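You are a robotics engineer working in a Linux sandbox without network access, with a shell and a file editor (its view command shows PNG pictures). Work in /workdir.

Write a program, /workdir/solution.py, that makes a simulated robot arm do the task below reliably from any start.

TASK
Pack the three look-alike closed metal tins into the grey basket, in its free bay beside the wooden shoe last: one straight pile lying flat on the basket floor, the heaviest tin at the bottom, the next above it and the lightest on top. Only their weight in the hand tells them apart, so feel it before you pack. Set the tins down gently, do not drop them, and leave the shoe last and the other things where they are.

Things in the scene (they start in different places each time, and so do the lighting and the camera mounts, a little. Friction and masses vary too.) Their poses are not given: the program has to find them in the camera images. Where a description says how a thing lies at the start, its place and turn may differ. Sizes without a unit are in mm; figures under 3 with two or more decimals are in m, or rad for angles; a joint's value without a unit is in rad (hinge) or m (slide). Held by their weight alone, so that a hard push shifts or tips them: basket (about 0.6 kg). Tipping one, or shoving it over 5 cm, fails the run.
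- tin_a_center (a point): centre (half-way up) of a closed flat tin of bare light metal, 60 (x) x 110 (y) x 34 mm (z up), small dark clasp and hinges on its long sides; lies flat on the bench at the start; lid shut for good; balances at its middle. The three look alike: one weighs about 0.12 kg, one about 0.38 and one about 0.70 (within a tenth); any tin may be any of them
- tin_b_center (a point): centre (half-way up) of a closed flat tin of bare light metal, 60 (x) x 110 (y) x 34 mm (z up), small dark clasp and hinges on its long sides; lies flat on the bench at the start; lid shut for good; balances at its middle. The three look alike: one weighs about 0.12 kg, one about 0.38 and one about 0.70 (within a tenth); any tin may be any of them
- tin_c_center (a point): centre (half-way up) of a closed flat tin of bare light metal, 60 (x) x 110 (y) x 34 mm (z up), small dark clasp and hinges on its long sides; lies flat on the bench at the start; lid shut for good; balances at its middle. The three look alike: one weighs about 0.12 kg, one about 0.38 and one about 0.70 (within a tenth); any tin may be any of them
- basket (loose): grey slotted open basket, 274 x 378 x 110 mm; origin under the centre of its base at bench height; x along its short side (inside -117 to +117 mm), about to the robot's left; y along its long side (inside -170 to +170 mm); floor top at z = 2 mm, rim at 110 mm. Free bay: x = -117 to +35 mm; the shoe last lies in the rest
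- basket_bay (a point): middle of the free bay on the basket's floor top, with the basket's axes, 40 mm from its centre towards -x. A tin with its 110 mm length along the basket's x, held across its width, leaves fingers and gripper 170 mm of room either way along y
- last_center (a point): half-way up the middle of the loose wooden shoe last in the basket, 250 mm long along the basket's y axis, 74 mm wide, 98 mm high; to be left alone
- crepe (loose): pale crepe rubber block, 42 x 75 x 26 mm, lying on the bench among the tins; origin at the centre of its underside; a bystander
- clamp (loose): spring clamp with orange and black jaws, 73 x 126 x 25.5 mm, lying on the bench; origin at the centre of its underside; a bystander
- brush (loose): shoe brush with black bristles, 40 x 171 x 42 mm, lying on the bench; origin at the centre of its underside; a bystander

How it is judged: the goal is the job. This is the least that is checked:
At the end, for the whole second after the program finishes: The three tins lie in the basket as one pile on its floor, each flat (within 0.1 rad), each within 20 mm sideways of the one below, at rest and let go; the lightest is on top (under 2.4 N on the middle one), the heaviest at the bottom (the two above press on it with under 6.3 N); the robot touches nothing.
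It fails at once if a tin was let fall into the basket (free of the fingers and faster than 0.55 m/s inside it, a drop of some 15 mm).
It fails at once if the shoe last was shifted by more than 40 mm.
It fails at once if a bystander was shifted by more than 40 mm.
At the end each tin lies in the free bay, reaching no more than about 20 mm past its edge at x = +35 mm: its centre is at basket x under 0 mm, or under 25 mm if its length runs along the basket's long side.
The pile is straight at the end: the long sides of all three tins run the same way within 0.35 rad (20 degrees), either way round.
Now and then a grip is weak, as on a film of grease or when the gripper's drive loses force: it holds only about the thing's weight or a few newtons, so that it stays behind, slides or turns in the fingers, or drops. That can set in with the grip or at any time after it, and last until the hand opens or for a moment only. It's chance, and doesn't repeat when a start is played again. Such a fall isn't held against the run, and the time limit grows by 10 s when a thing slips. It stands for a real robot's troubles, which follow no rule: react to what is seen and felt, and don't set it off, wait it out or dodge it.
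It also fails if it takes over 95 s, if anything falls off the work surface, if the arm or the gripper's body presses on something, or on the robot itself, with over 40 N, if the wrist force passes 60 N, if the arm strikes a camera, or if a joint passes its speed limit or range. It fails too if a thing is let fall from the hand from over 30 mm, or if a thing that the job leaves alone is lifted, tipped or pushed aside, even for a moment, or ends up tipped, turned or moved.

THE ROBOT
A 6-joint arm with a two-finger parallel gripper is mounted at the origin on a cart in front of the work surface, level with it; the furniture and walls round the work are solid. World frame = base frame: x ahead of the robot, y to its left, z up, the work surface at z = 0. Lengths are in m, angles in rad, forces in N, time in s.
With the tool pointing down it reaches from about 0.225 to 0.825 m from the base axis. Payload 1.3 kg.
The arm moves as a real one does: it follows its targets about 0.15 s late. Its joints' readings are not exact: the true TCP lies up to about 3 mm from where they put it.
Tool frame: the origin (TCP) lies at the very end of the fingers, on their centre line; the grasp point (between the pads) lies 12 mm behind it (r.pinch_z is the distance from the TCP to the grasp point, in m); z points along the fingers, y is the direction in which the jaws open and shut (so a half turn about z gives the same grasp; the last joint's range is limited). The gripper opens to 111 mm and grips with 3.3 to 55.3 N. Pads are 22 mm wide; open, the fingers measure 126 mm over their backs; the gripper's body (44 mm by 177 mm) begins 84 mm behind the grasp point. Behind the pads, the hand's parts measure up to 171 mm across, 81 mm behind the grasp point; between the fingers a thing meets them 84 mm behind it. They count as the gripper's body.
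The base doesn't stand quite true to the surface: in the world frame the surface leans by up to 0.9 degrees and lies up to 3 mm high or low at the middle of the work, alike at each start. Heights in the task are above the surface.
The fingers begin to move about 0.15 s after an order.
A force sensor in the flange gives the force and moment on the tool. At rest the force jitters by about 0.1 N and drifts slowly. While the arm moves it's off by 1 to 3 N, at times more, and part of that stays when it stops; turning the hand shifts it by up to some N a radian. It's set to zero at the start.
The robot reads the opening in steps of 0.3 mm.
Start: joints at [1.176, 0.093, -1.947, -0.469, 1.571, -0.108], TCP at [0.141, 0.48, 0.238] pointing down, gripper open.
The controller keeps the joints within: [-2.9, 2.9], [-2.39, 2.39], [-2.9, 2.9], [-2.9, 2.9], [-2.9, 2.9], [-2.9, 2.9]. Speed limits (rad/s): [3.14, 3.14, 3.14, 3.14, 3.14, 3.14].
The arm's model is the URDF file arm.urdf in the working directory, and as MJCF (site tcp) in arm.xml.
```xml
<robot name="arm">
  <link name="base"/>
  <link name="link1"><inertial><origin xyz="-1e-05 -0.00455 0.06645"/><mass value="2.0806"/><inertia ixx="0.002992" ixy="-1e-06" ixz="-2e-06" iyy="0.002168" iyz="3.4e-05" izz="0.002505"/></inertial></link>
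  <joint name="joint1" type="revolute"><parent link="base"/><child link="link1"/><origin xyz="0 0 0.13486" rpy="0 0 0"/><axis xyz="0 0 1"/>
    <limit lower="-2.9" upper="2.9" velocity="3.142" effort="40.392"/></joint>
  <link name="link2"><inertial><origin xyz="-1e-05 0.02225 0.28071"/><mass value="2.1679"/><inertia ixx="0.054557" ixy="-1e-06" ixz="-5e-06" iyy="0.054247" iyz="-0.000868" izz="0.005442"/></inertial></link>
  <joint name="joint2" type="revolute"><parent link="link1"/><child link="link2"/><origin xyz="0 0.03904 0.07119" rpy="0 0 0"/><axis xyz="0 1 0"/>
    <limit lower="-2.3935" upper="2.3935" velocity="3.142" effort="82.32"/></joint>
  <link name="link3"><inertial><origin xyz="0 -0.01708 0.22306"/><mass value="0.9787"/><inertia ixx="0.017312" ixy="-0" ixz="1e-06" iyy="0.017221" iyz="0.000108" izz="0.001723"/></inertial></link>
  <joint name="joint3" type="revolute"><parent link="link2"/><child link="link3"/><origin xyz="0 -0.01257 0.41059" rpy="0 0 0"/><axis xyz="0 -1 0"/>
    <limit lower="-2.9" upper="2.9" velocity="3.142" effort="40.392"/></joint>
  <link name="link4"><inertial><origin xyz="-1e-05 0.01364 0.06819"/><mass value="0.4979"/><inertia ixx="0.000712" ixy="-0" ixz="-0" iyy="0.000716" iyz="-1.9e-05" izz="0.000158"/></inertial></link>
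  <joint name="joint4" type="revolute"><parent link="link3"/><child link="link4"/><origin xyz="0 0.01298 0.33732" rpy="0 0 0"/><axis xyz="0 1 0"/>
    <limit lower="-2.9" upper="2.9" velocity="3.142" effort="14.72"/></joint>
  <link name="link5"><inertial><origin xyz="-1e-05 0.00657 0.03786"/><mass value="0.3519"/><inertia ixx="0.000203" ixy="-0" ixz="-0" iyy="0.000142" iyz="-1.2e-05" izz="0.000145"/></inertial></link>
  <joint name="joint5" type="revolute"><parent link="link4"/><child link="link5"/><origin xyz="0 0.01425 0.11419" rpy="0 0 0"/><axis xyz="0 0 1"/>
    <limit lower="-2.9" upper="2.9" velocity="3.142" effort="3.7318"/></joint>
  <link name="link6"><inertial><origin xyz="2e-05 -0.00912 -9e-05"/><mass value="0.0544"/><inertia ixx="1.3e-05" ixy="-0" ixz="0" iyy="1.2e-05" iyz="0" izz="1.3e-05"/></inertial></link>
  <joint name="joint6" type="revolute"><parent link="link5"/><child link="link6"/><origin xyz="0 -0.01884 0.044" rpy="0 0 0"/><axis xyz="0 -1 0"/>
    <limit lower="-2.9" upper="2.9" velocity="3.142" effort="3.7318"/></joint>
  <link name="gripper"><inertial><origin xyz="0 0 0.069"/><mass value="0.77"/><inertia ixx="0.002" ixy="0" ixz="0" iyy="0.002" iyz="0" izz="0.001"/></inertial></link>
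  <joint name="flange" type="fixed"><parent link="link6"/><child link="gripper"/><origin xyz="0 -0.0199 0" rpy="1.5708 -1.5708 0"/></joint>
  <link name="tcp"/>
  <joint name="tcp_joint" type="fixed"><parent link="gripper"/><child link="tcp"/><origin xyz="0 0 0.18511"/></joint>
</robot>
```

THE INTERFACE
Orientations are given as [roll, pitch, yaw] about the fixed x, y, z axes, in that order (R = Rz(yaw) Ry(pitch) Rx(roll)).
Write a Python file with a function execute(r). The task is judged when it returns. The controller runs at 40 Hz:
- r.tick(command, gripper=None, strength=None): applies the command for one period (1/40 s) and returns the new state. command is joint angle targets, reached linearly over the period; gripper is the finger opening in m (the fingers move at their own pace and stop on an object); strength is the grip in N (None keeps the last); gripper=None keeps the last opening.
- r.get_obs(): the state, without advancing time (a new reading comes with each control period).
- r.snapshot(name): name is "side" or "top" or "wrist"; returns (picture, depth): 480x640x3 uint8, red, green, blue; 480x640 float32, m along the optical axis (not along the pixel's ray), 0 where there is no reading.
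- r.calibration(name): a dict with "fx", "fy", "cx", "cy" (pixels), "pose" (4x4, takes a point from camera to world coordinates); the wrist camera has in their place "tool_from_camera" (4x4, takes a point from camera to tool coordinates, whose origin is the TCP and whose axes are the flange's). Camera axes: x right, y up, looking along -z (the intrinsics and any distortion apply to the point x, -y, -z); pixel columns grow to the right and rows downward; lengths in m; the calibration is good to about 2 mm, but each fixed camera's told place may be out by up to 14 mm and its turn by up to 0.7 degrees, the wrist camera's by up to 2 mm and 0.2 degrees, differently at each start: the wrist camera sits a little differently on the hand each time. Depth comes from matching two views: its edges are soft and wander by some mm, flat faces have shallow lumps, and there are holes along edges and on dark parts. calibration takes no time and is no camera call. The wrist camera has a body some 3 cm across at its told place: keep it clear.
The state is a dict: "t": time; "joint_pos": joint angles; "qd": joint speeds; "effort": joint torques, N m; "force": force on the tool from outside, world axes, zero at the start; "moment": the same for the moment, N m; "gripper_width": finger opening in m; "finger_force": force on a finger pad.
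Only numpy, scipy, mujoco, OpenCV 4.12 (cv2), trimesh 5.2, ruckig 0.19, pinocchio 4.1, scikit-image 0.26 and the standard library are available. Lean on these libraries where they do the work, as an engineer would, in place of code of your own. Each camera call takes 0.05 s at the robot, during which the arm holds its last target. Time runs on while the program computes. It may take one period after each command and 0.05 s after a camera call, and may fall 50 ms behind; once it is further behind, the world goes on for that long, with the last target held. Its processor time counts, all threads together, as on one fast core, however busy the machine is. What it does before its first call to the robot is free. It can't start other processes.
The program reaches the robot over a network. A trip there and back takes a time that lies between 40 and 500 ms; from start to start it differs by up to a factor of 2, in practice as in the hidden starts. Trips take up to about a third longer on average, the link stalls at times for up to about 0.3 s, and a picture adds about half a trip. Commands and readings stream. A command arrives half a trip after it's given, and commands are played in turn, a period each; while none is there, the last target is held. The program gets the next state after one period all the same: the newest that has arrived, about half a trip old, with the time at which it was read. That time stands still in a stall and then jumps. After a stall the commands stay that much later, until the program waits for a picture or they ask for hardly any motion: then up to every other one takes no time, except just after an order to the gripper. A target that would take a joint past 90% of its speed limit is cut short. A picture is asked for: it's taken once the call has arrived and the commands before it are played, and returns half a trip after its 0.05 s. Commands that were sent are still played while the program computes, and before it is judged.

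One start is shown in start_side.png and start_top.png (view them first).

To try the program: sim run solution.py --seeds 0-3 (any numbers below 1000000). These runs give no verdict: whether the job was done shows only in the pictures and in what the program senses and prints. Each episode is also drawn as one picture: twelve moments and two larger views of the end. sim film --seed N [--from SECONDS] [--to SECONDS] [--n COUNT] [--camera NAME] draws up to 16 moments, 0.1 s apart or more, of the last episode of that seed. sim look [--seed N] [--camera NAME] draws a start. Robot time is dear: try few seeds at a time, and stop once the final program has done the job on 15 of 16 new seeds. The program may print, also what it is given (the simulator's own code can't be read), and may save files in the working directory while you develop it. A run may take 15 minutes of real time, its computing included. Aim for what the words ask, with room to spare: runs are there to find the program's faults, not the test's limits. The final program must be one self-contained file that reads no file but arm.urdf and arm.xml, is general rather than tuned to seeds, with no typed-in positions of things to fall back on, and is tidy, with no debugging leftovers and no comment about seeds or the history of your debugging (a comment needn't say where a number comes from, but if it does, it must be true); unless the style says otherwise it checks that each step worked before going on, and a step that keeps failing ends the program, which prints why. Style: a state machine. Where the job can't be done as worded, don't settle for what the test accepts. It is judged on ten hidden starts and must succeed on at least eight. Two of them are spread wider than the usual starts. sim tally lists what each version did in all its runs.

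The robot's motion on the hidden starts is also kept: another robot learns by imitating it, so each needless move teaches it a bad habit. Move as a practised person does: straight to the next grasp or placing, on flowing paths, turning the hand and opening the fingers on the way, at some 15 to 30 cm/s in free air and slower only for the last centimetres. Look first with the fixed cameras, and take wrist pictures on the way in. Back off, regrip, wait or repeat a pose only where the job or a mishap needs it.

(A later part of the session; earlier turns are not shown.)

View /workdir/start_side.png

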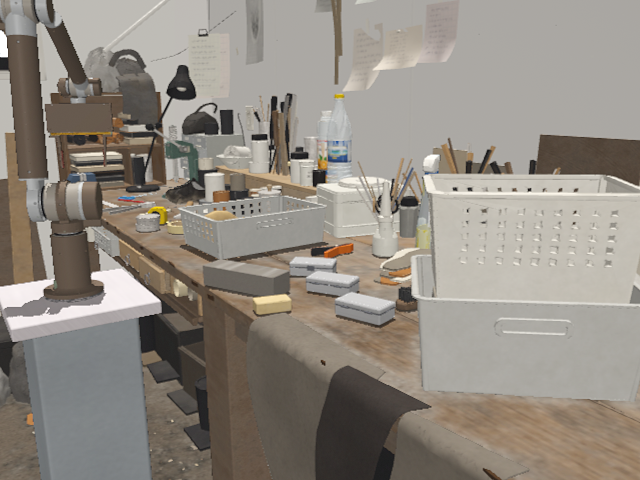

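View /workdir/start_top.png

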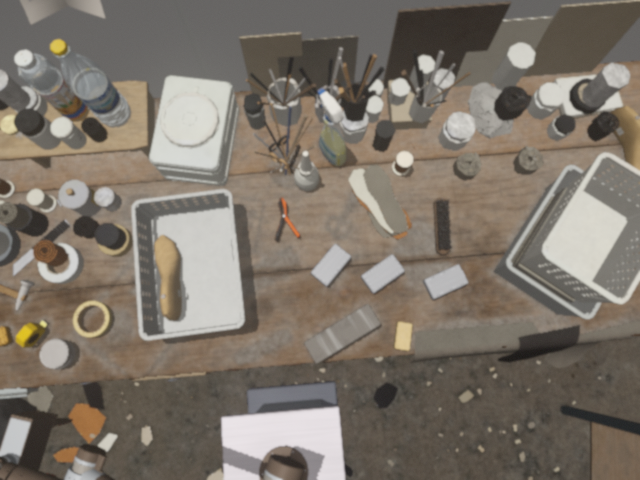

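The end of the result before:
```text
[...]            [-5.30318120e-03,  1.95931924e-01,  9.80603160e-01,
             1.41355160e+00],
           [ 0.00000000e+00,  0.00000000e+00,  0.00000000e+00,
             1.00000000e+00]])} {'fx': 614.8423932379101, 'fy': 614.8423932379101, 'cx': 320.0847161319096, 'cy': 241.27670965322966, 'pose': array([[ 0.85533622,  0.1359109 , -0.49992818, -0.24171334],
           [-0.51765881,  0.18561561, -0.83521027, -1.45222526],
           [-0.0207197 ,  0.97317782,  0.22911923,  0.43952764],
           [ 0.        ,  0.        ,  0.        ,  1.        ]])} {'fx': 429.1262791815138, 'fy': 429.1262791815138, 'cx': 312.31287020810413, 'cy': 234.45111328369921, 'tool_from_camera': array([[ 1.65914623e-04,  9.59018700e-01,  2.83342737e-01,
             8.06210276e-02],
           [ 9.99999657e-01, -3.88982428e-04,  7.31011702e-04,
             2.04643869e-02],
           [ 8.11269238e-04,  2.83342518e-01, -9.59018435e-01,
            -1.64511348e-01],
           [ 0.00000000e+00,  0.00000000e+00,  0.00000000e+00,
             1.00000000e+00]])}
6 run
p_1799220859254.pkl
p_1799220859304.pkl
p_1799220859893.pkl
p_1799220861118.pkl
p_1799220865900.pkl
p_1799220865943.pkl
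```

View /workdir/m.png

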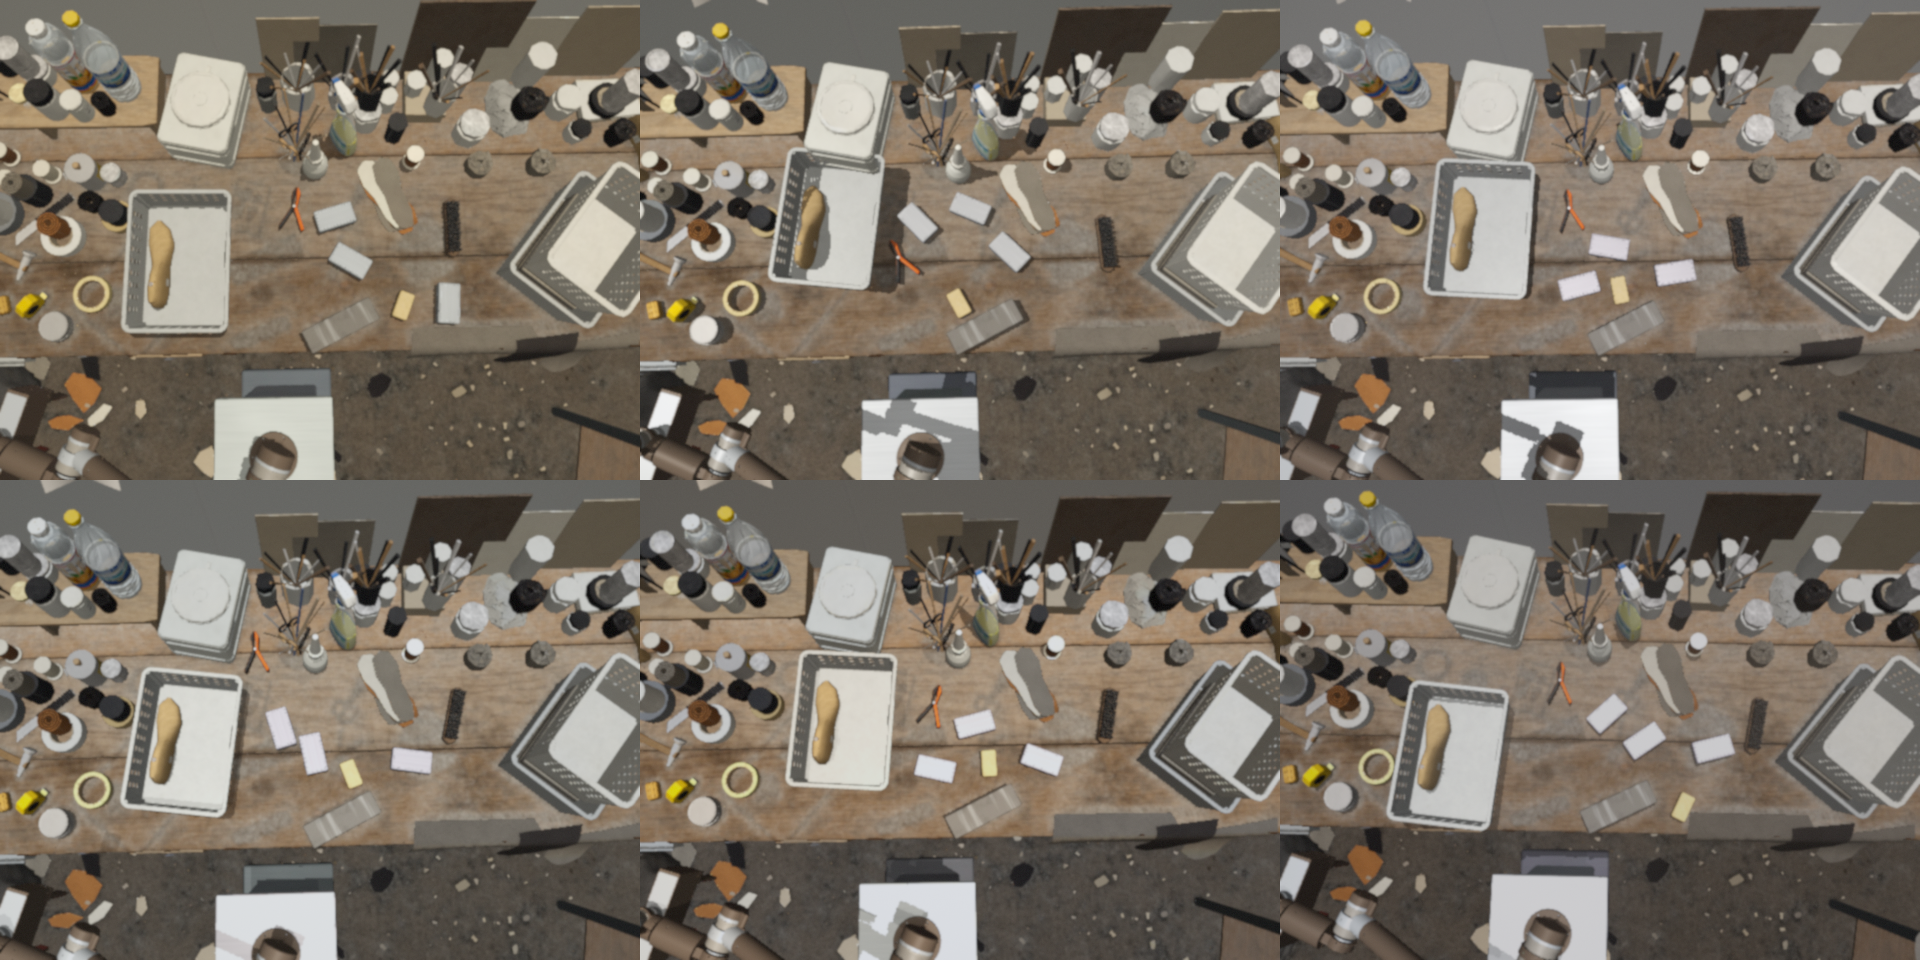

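```bash
cd /workdir; cat > an.py <<'E'
import pickle,glob,numpy as np,cv2
def cloud(dep,c,T):
    v,u=np.mgrid[:480,:640]
    P=np.stack([(u-c['cx'])/c['fx']*dep,-(v-c['cy'])/c['fy']*dep,-dep],-1)
    return P@T[:3,:3].T+T[:3,3]
if __name__=='__main__':
  F=sorted(glob.glob('data/p_*'))
  d=pickle.load(open(F[2],'rb'))
  rows=[]
  for n in ['top','side']:
    im,dep=d[n];P=cloud(dep,d[n+'_c'],d[n+'_c']['pose'])
    h=cv2.applyColorMap(np.clip((P[...,2]+.02)/.16*255,0,255).astype('u1'),cv2.COLORMAP_TURBO);h[dep==0]=0
    r=np.hstack([im[...,::-1],h])
    if n=='top':
        r=np.hstack([cv2.resize(a[130:370,100:500],None,fx=2.4,fy=2.4,interpolation=cv2.INTER_NEAREST) for a in (im[...,::-1],h)])
    else: r=cv2.resize(r,None,fx=1.5,fy=1.5)
    rows.append(r)
  im,dep=d['wrist'];h=cv2.applyColorMap(np.clip(dep/.6*255,0,255).astype('u1'),cv2.COLORMAP_TURBO);h[dep==0]=0
  rows.append(cv2.resize(np.hstack([im[...,::-1],h]),None,fx=1.5,fy=1.5))
  cv2.imwrite('m.png',np.vstack(rows))
E
python3 an.py
```

View /workdir/m.png

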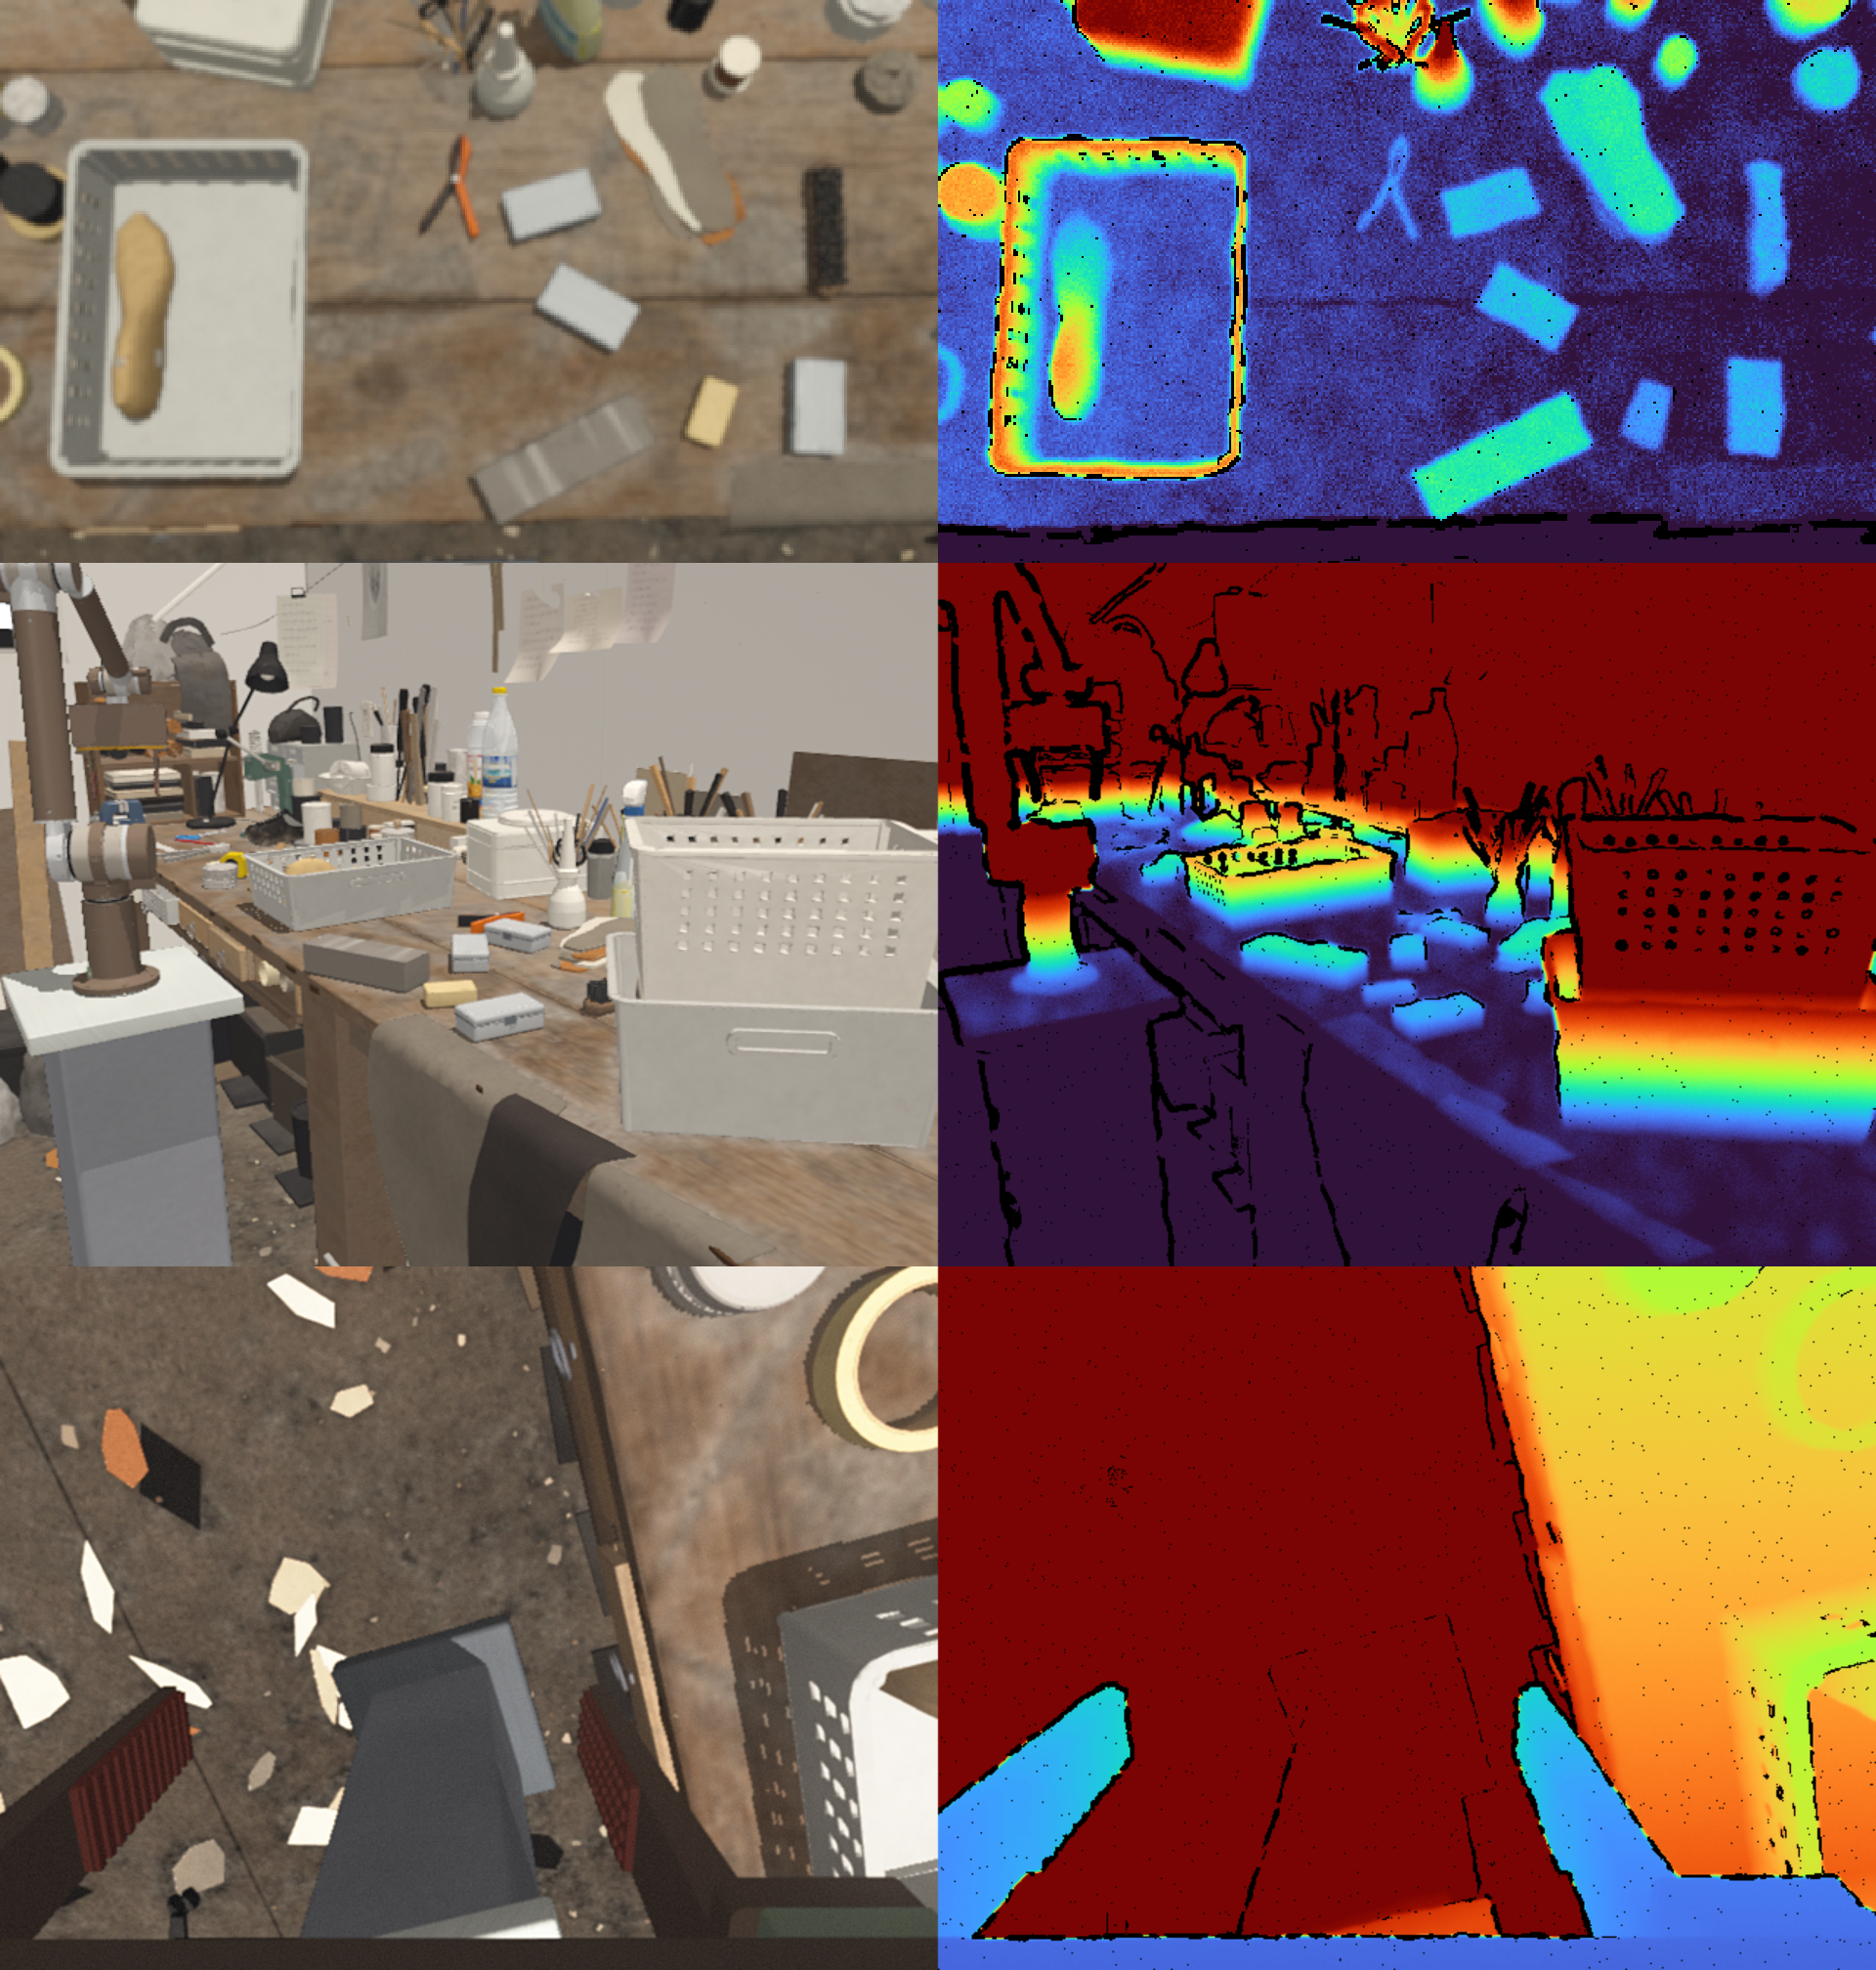

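```bash
cd /workdir; for s in $(seq 7 36); do sim look --seed $s --camera top >/dev/null & [ $((s%4)) = 0 ] && wait; done; wait; python3 -c "
import cv2,numpy as np
I=[cv2.imread(f'pics/look_{i}.png')[130:370,110:500] for i in range(7,37)]
cv2.imwrite('m.png',np.vstack([np.hstack(I[k:k+5]) for k in range(0,30,5)]))
from an import *
d=pickle.load(open(sorted(glob.glob('data/p_*'))[2],'rb'))
im,dep=d['wrist'];P=cloud(dep,d['wrist_c'],d['wrist_c']['tool_from_camera'])[(dep>0)&(dep<.22)]
for z in np.arange(0,-.13,-.008):
    Q=P[(P[:,2]<z)&(P[:,2]>z-.008)]
    for s in (1,-1):
        R=Q[Q[:,1]*s>0]
        if len(R)>10: print(round(z,3),s,np.percentile(R[:,0],[2,98]).round(4),np.percentile(R[:,1],[2,98]).round(4),end='   ')
    print()
import mujoco
m=mujoco.MjModel.from_xml_path('arm.xml');D=mujoco.MjData(m);D.qpos[:]=d['o0']['joint_pos'];mujoco.mj_forward(m,D);print(D.site_xpos,D.site_xmat.reshape(3,3))
"
```

View /workdir/m.png

```text
0.0 1 [-0.049   0.0103] [0.0545 0.0928]   0.0 -1 [-0.0465  0.0095] [-0.0838 -0.0559]   
-0.008 1 [-0.043   0.0103] [0.0542 0.0727]   -0.008 -1 [-0.0161  0.0102] [-0.0771 -0.0558]   
-0.016 1 [-0.0397  0.0101] [0.0542 0.0686]   -0.016 -1 [-0.0219  0.0102] [-0.0782 -0.0557]   
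-0.024 1 [-0.0242  0.0104] [0.0543 0.0721]   -0.024 -1 [-0.0146  0.0101] [-0.0734 -0.0557]   
-0.032 1 [-0.0214  0.0105] [0.0544 0.071 ]   -0.032 -1 [-0.0216  0.0103] [-0.0731 -0.0555]   
-0.04 1 [-0.0174  0.0104] [0.0543 0.0656]   -0.04 -1 [-0.0138  0.0103] [-0.067  -0.0556]   
-0.048 1 [-0.0126  0.0105] [0.0544 0.0663]   -0.048 -1 [-0.0109  0.0103] [-0.0654 -0.0558]   
-0.056 1 [-0.0128  0.0107] [0.0571 0.075 ]   -0.056 -1 [-0.0115  0.0105] [-0.0653 -0.0583]   
-0.064 1 [-0.0095  0.0108] [0.0571 0.0742]   -0.064 -1 [-0.0109  0.0103] [-0.0622 -0.0581]   
-0.072 1 [-0.0053  0.0109] [0.0567 0.0742]   -0.072 -1 [-0.0077  0.0074] [-0.0599 -0.0118]   
-0.08 1 [0.0008 0.017 ] [0.0113 0.0859]   -0.08 -1 [-0.0007  0.0067] [-0.0502 -0.0112]   
-0.088 1 [0.0098 0.0188] [0.0441 0.0828]   -0.088 -1 [0.0072 0.014 ] [-0.0475 -0.0009]   
-0.096 1 [0.0168 0.0215] [0.0028 0.0814]   -0.096 -1 [0.0158 0.0214] [-0.0355 -0.0007]   
-0.104 1 [0.0201 0.0221] [0.0015 0.0746]   -0.104 -1 [0.02  0.022] [-0.0324 -0.0007]   



[[0.14062795 0.47494875 0.23385461]] [[ 0.28575859  0.95826543 -0.00833068]
 [ 0.95816652 -0.28585348 -0.01430797]
 [-0.01609219 -0.00389355 -0.99986293]]
```

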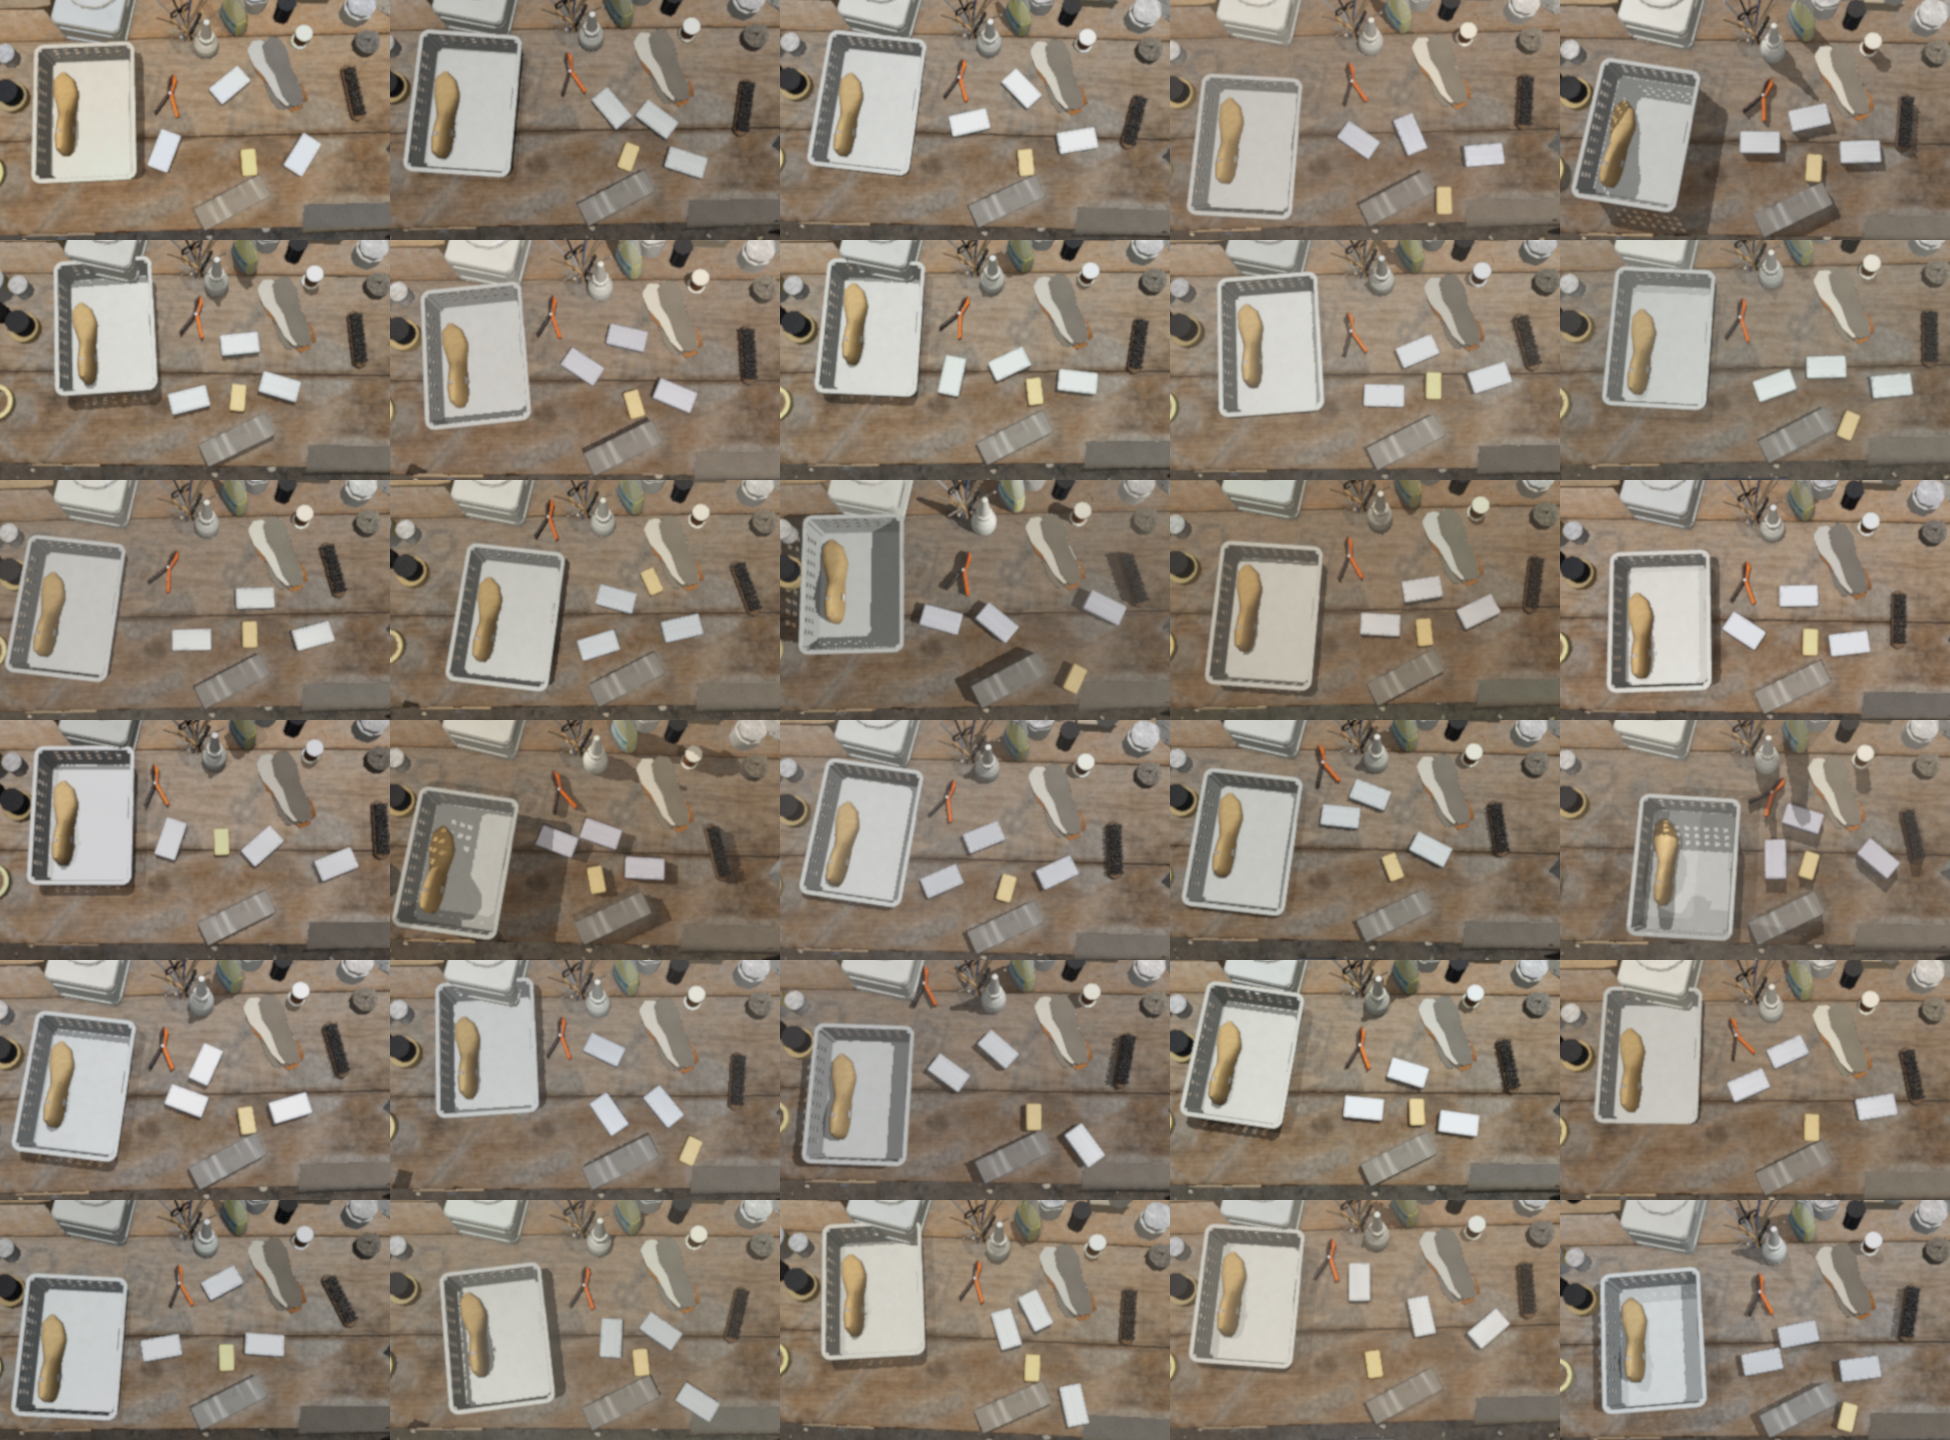

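```bash
cd /workdir; python3 -c "
from an import *
out=np.full((700,1900,3),255,'u1')
for f in sorted(glob.glob('data/p_*'))[:3]:
  d=pickle.load(open(f,'rb'))
  im,dep=d['wrist'];k=np.ones((7,7),'u1');dd=cv2.medianBlur(dep,3)
  ok=(dep>0)&(dep<.22)&(cv2.dilate(dd,k)-cv2.erode(dd,k)<.008)
  P=cloud(dep,d['wrist_c'],d['wrist_c']['tool_from_camera'])[ok]
  out[(650+P[:,2]*5000).astype(int),(550+P[:,1]*5000).astype(int)]=0
  out[(650+P[:,2]*5000).astype(int),(1500+P[:,0]*5000).astype(int)]=0
for i in range(-11,28):out[:,550+i*50]=(255,150,0) if i%5==0 else (255,230,200)
for i in range(13):out[650-i*50]=(255,150,0) if i%5==0 else (255,230,200)
cv2.imwrite('m.png',out)
cv2.imwrite('m2.png',np.hstack([cv2.resize(d['side'][0][60:220,20:160,::-1],None,fx=5,fy=5),cv2.resize(np.clip(im[...,::-1]*2.5,0,255).astype('u1'),(1066,800))]))
"
```

View /workdir/m.png

View /workdir/m2.png

```text
Traceback (most recent call last):
  File "<string>", line 11, in <module>
    for i in range(-11,28):out[:,550+i*50]=(255,150,0) if i%5==0 else (255,230,200)
                           ~~~^^^^^^^^^^^^
IndexError: index 1900 is out of bounds for axis 1 with size 1900
```

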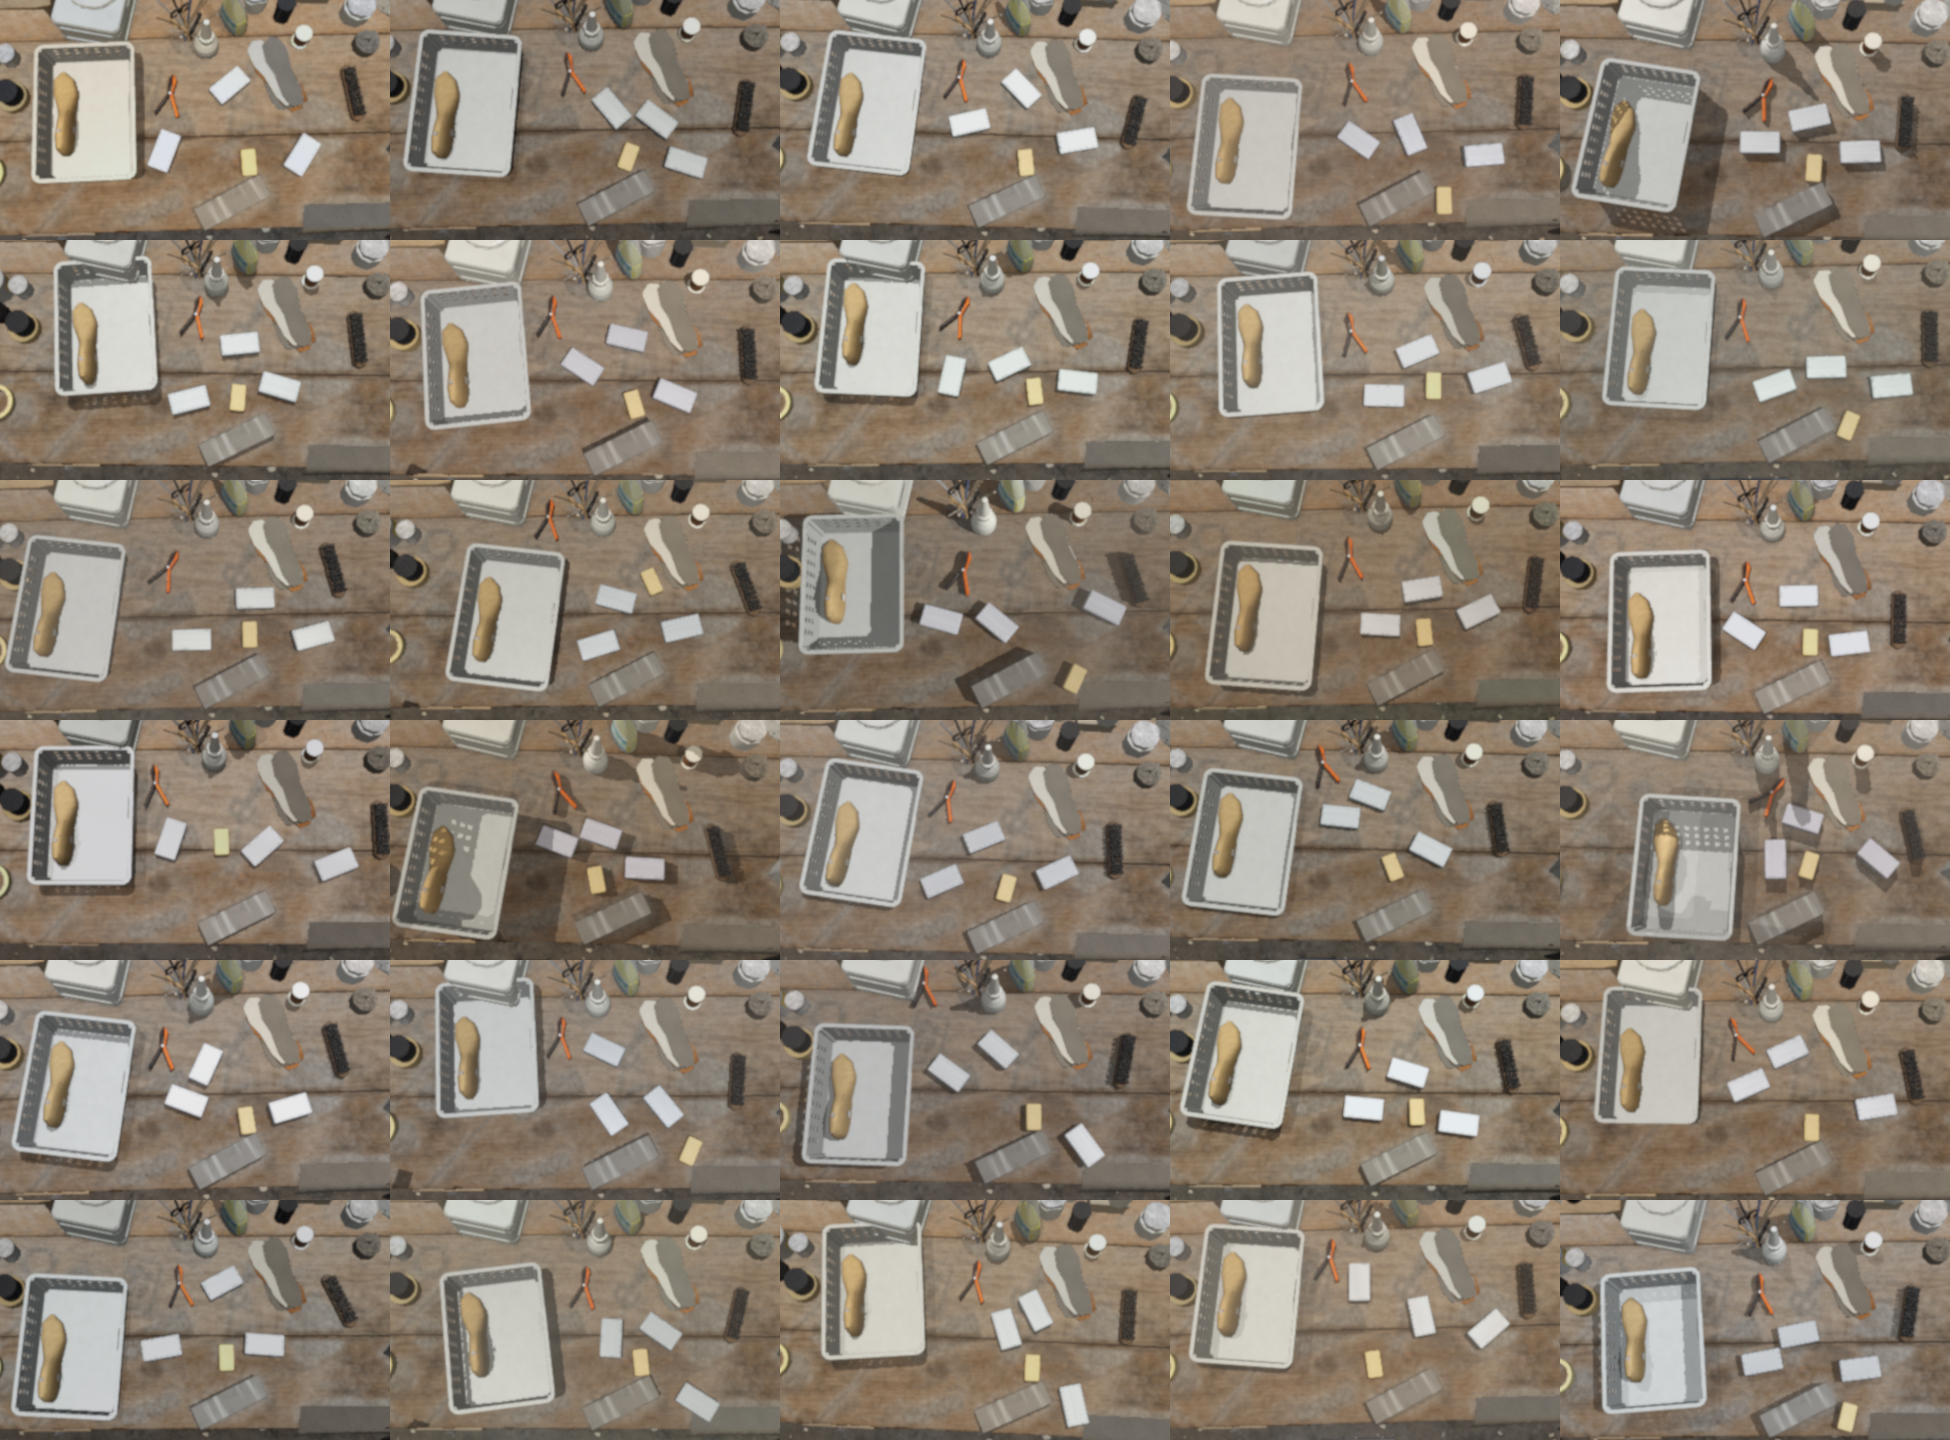

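```text
The path /workdir/m2.png does not exist. Please provide a valid path.
```

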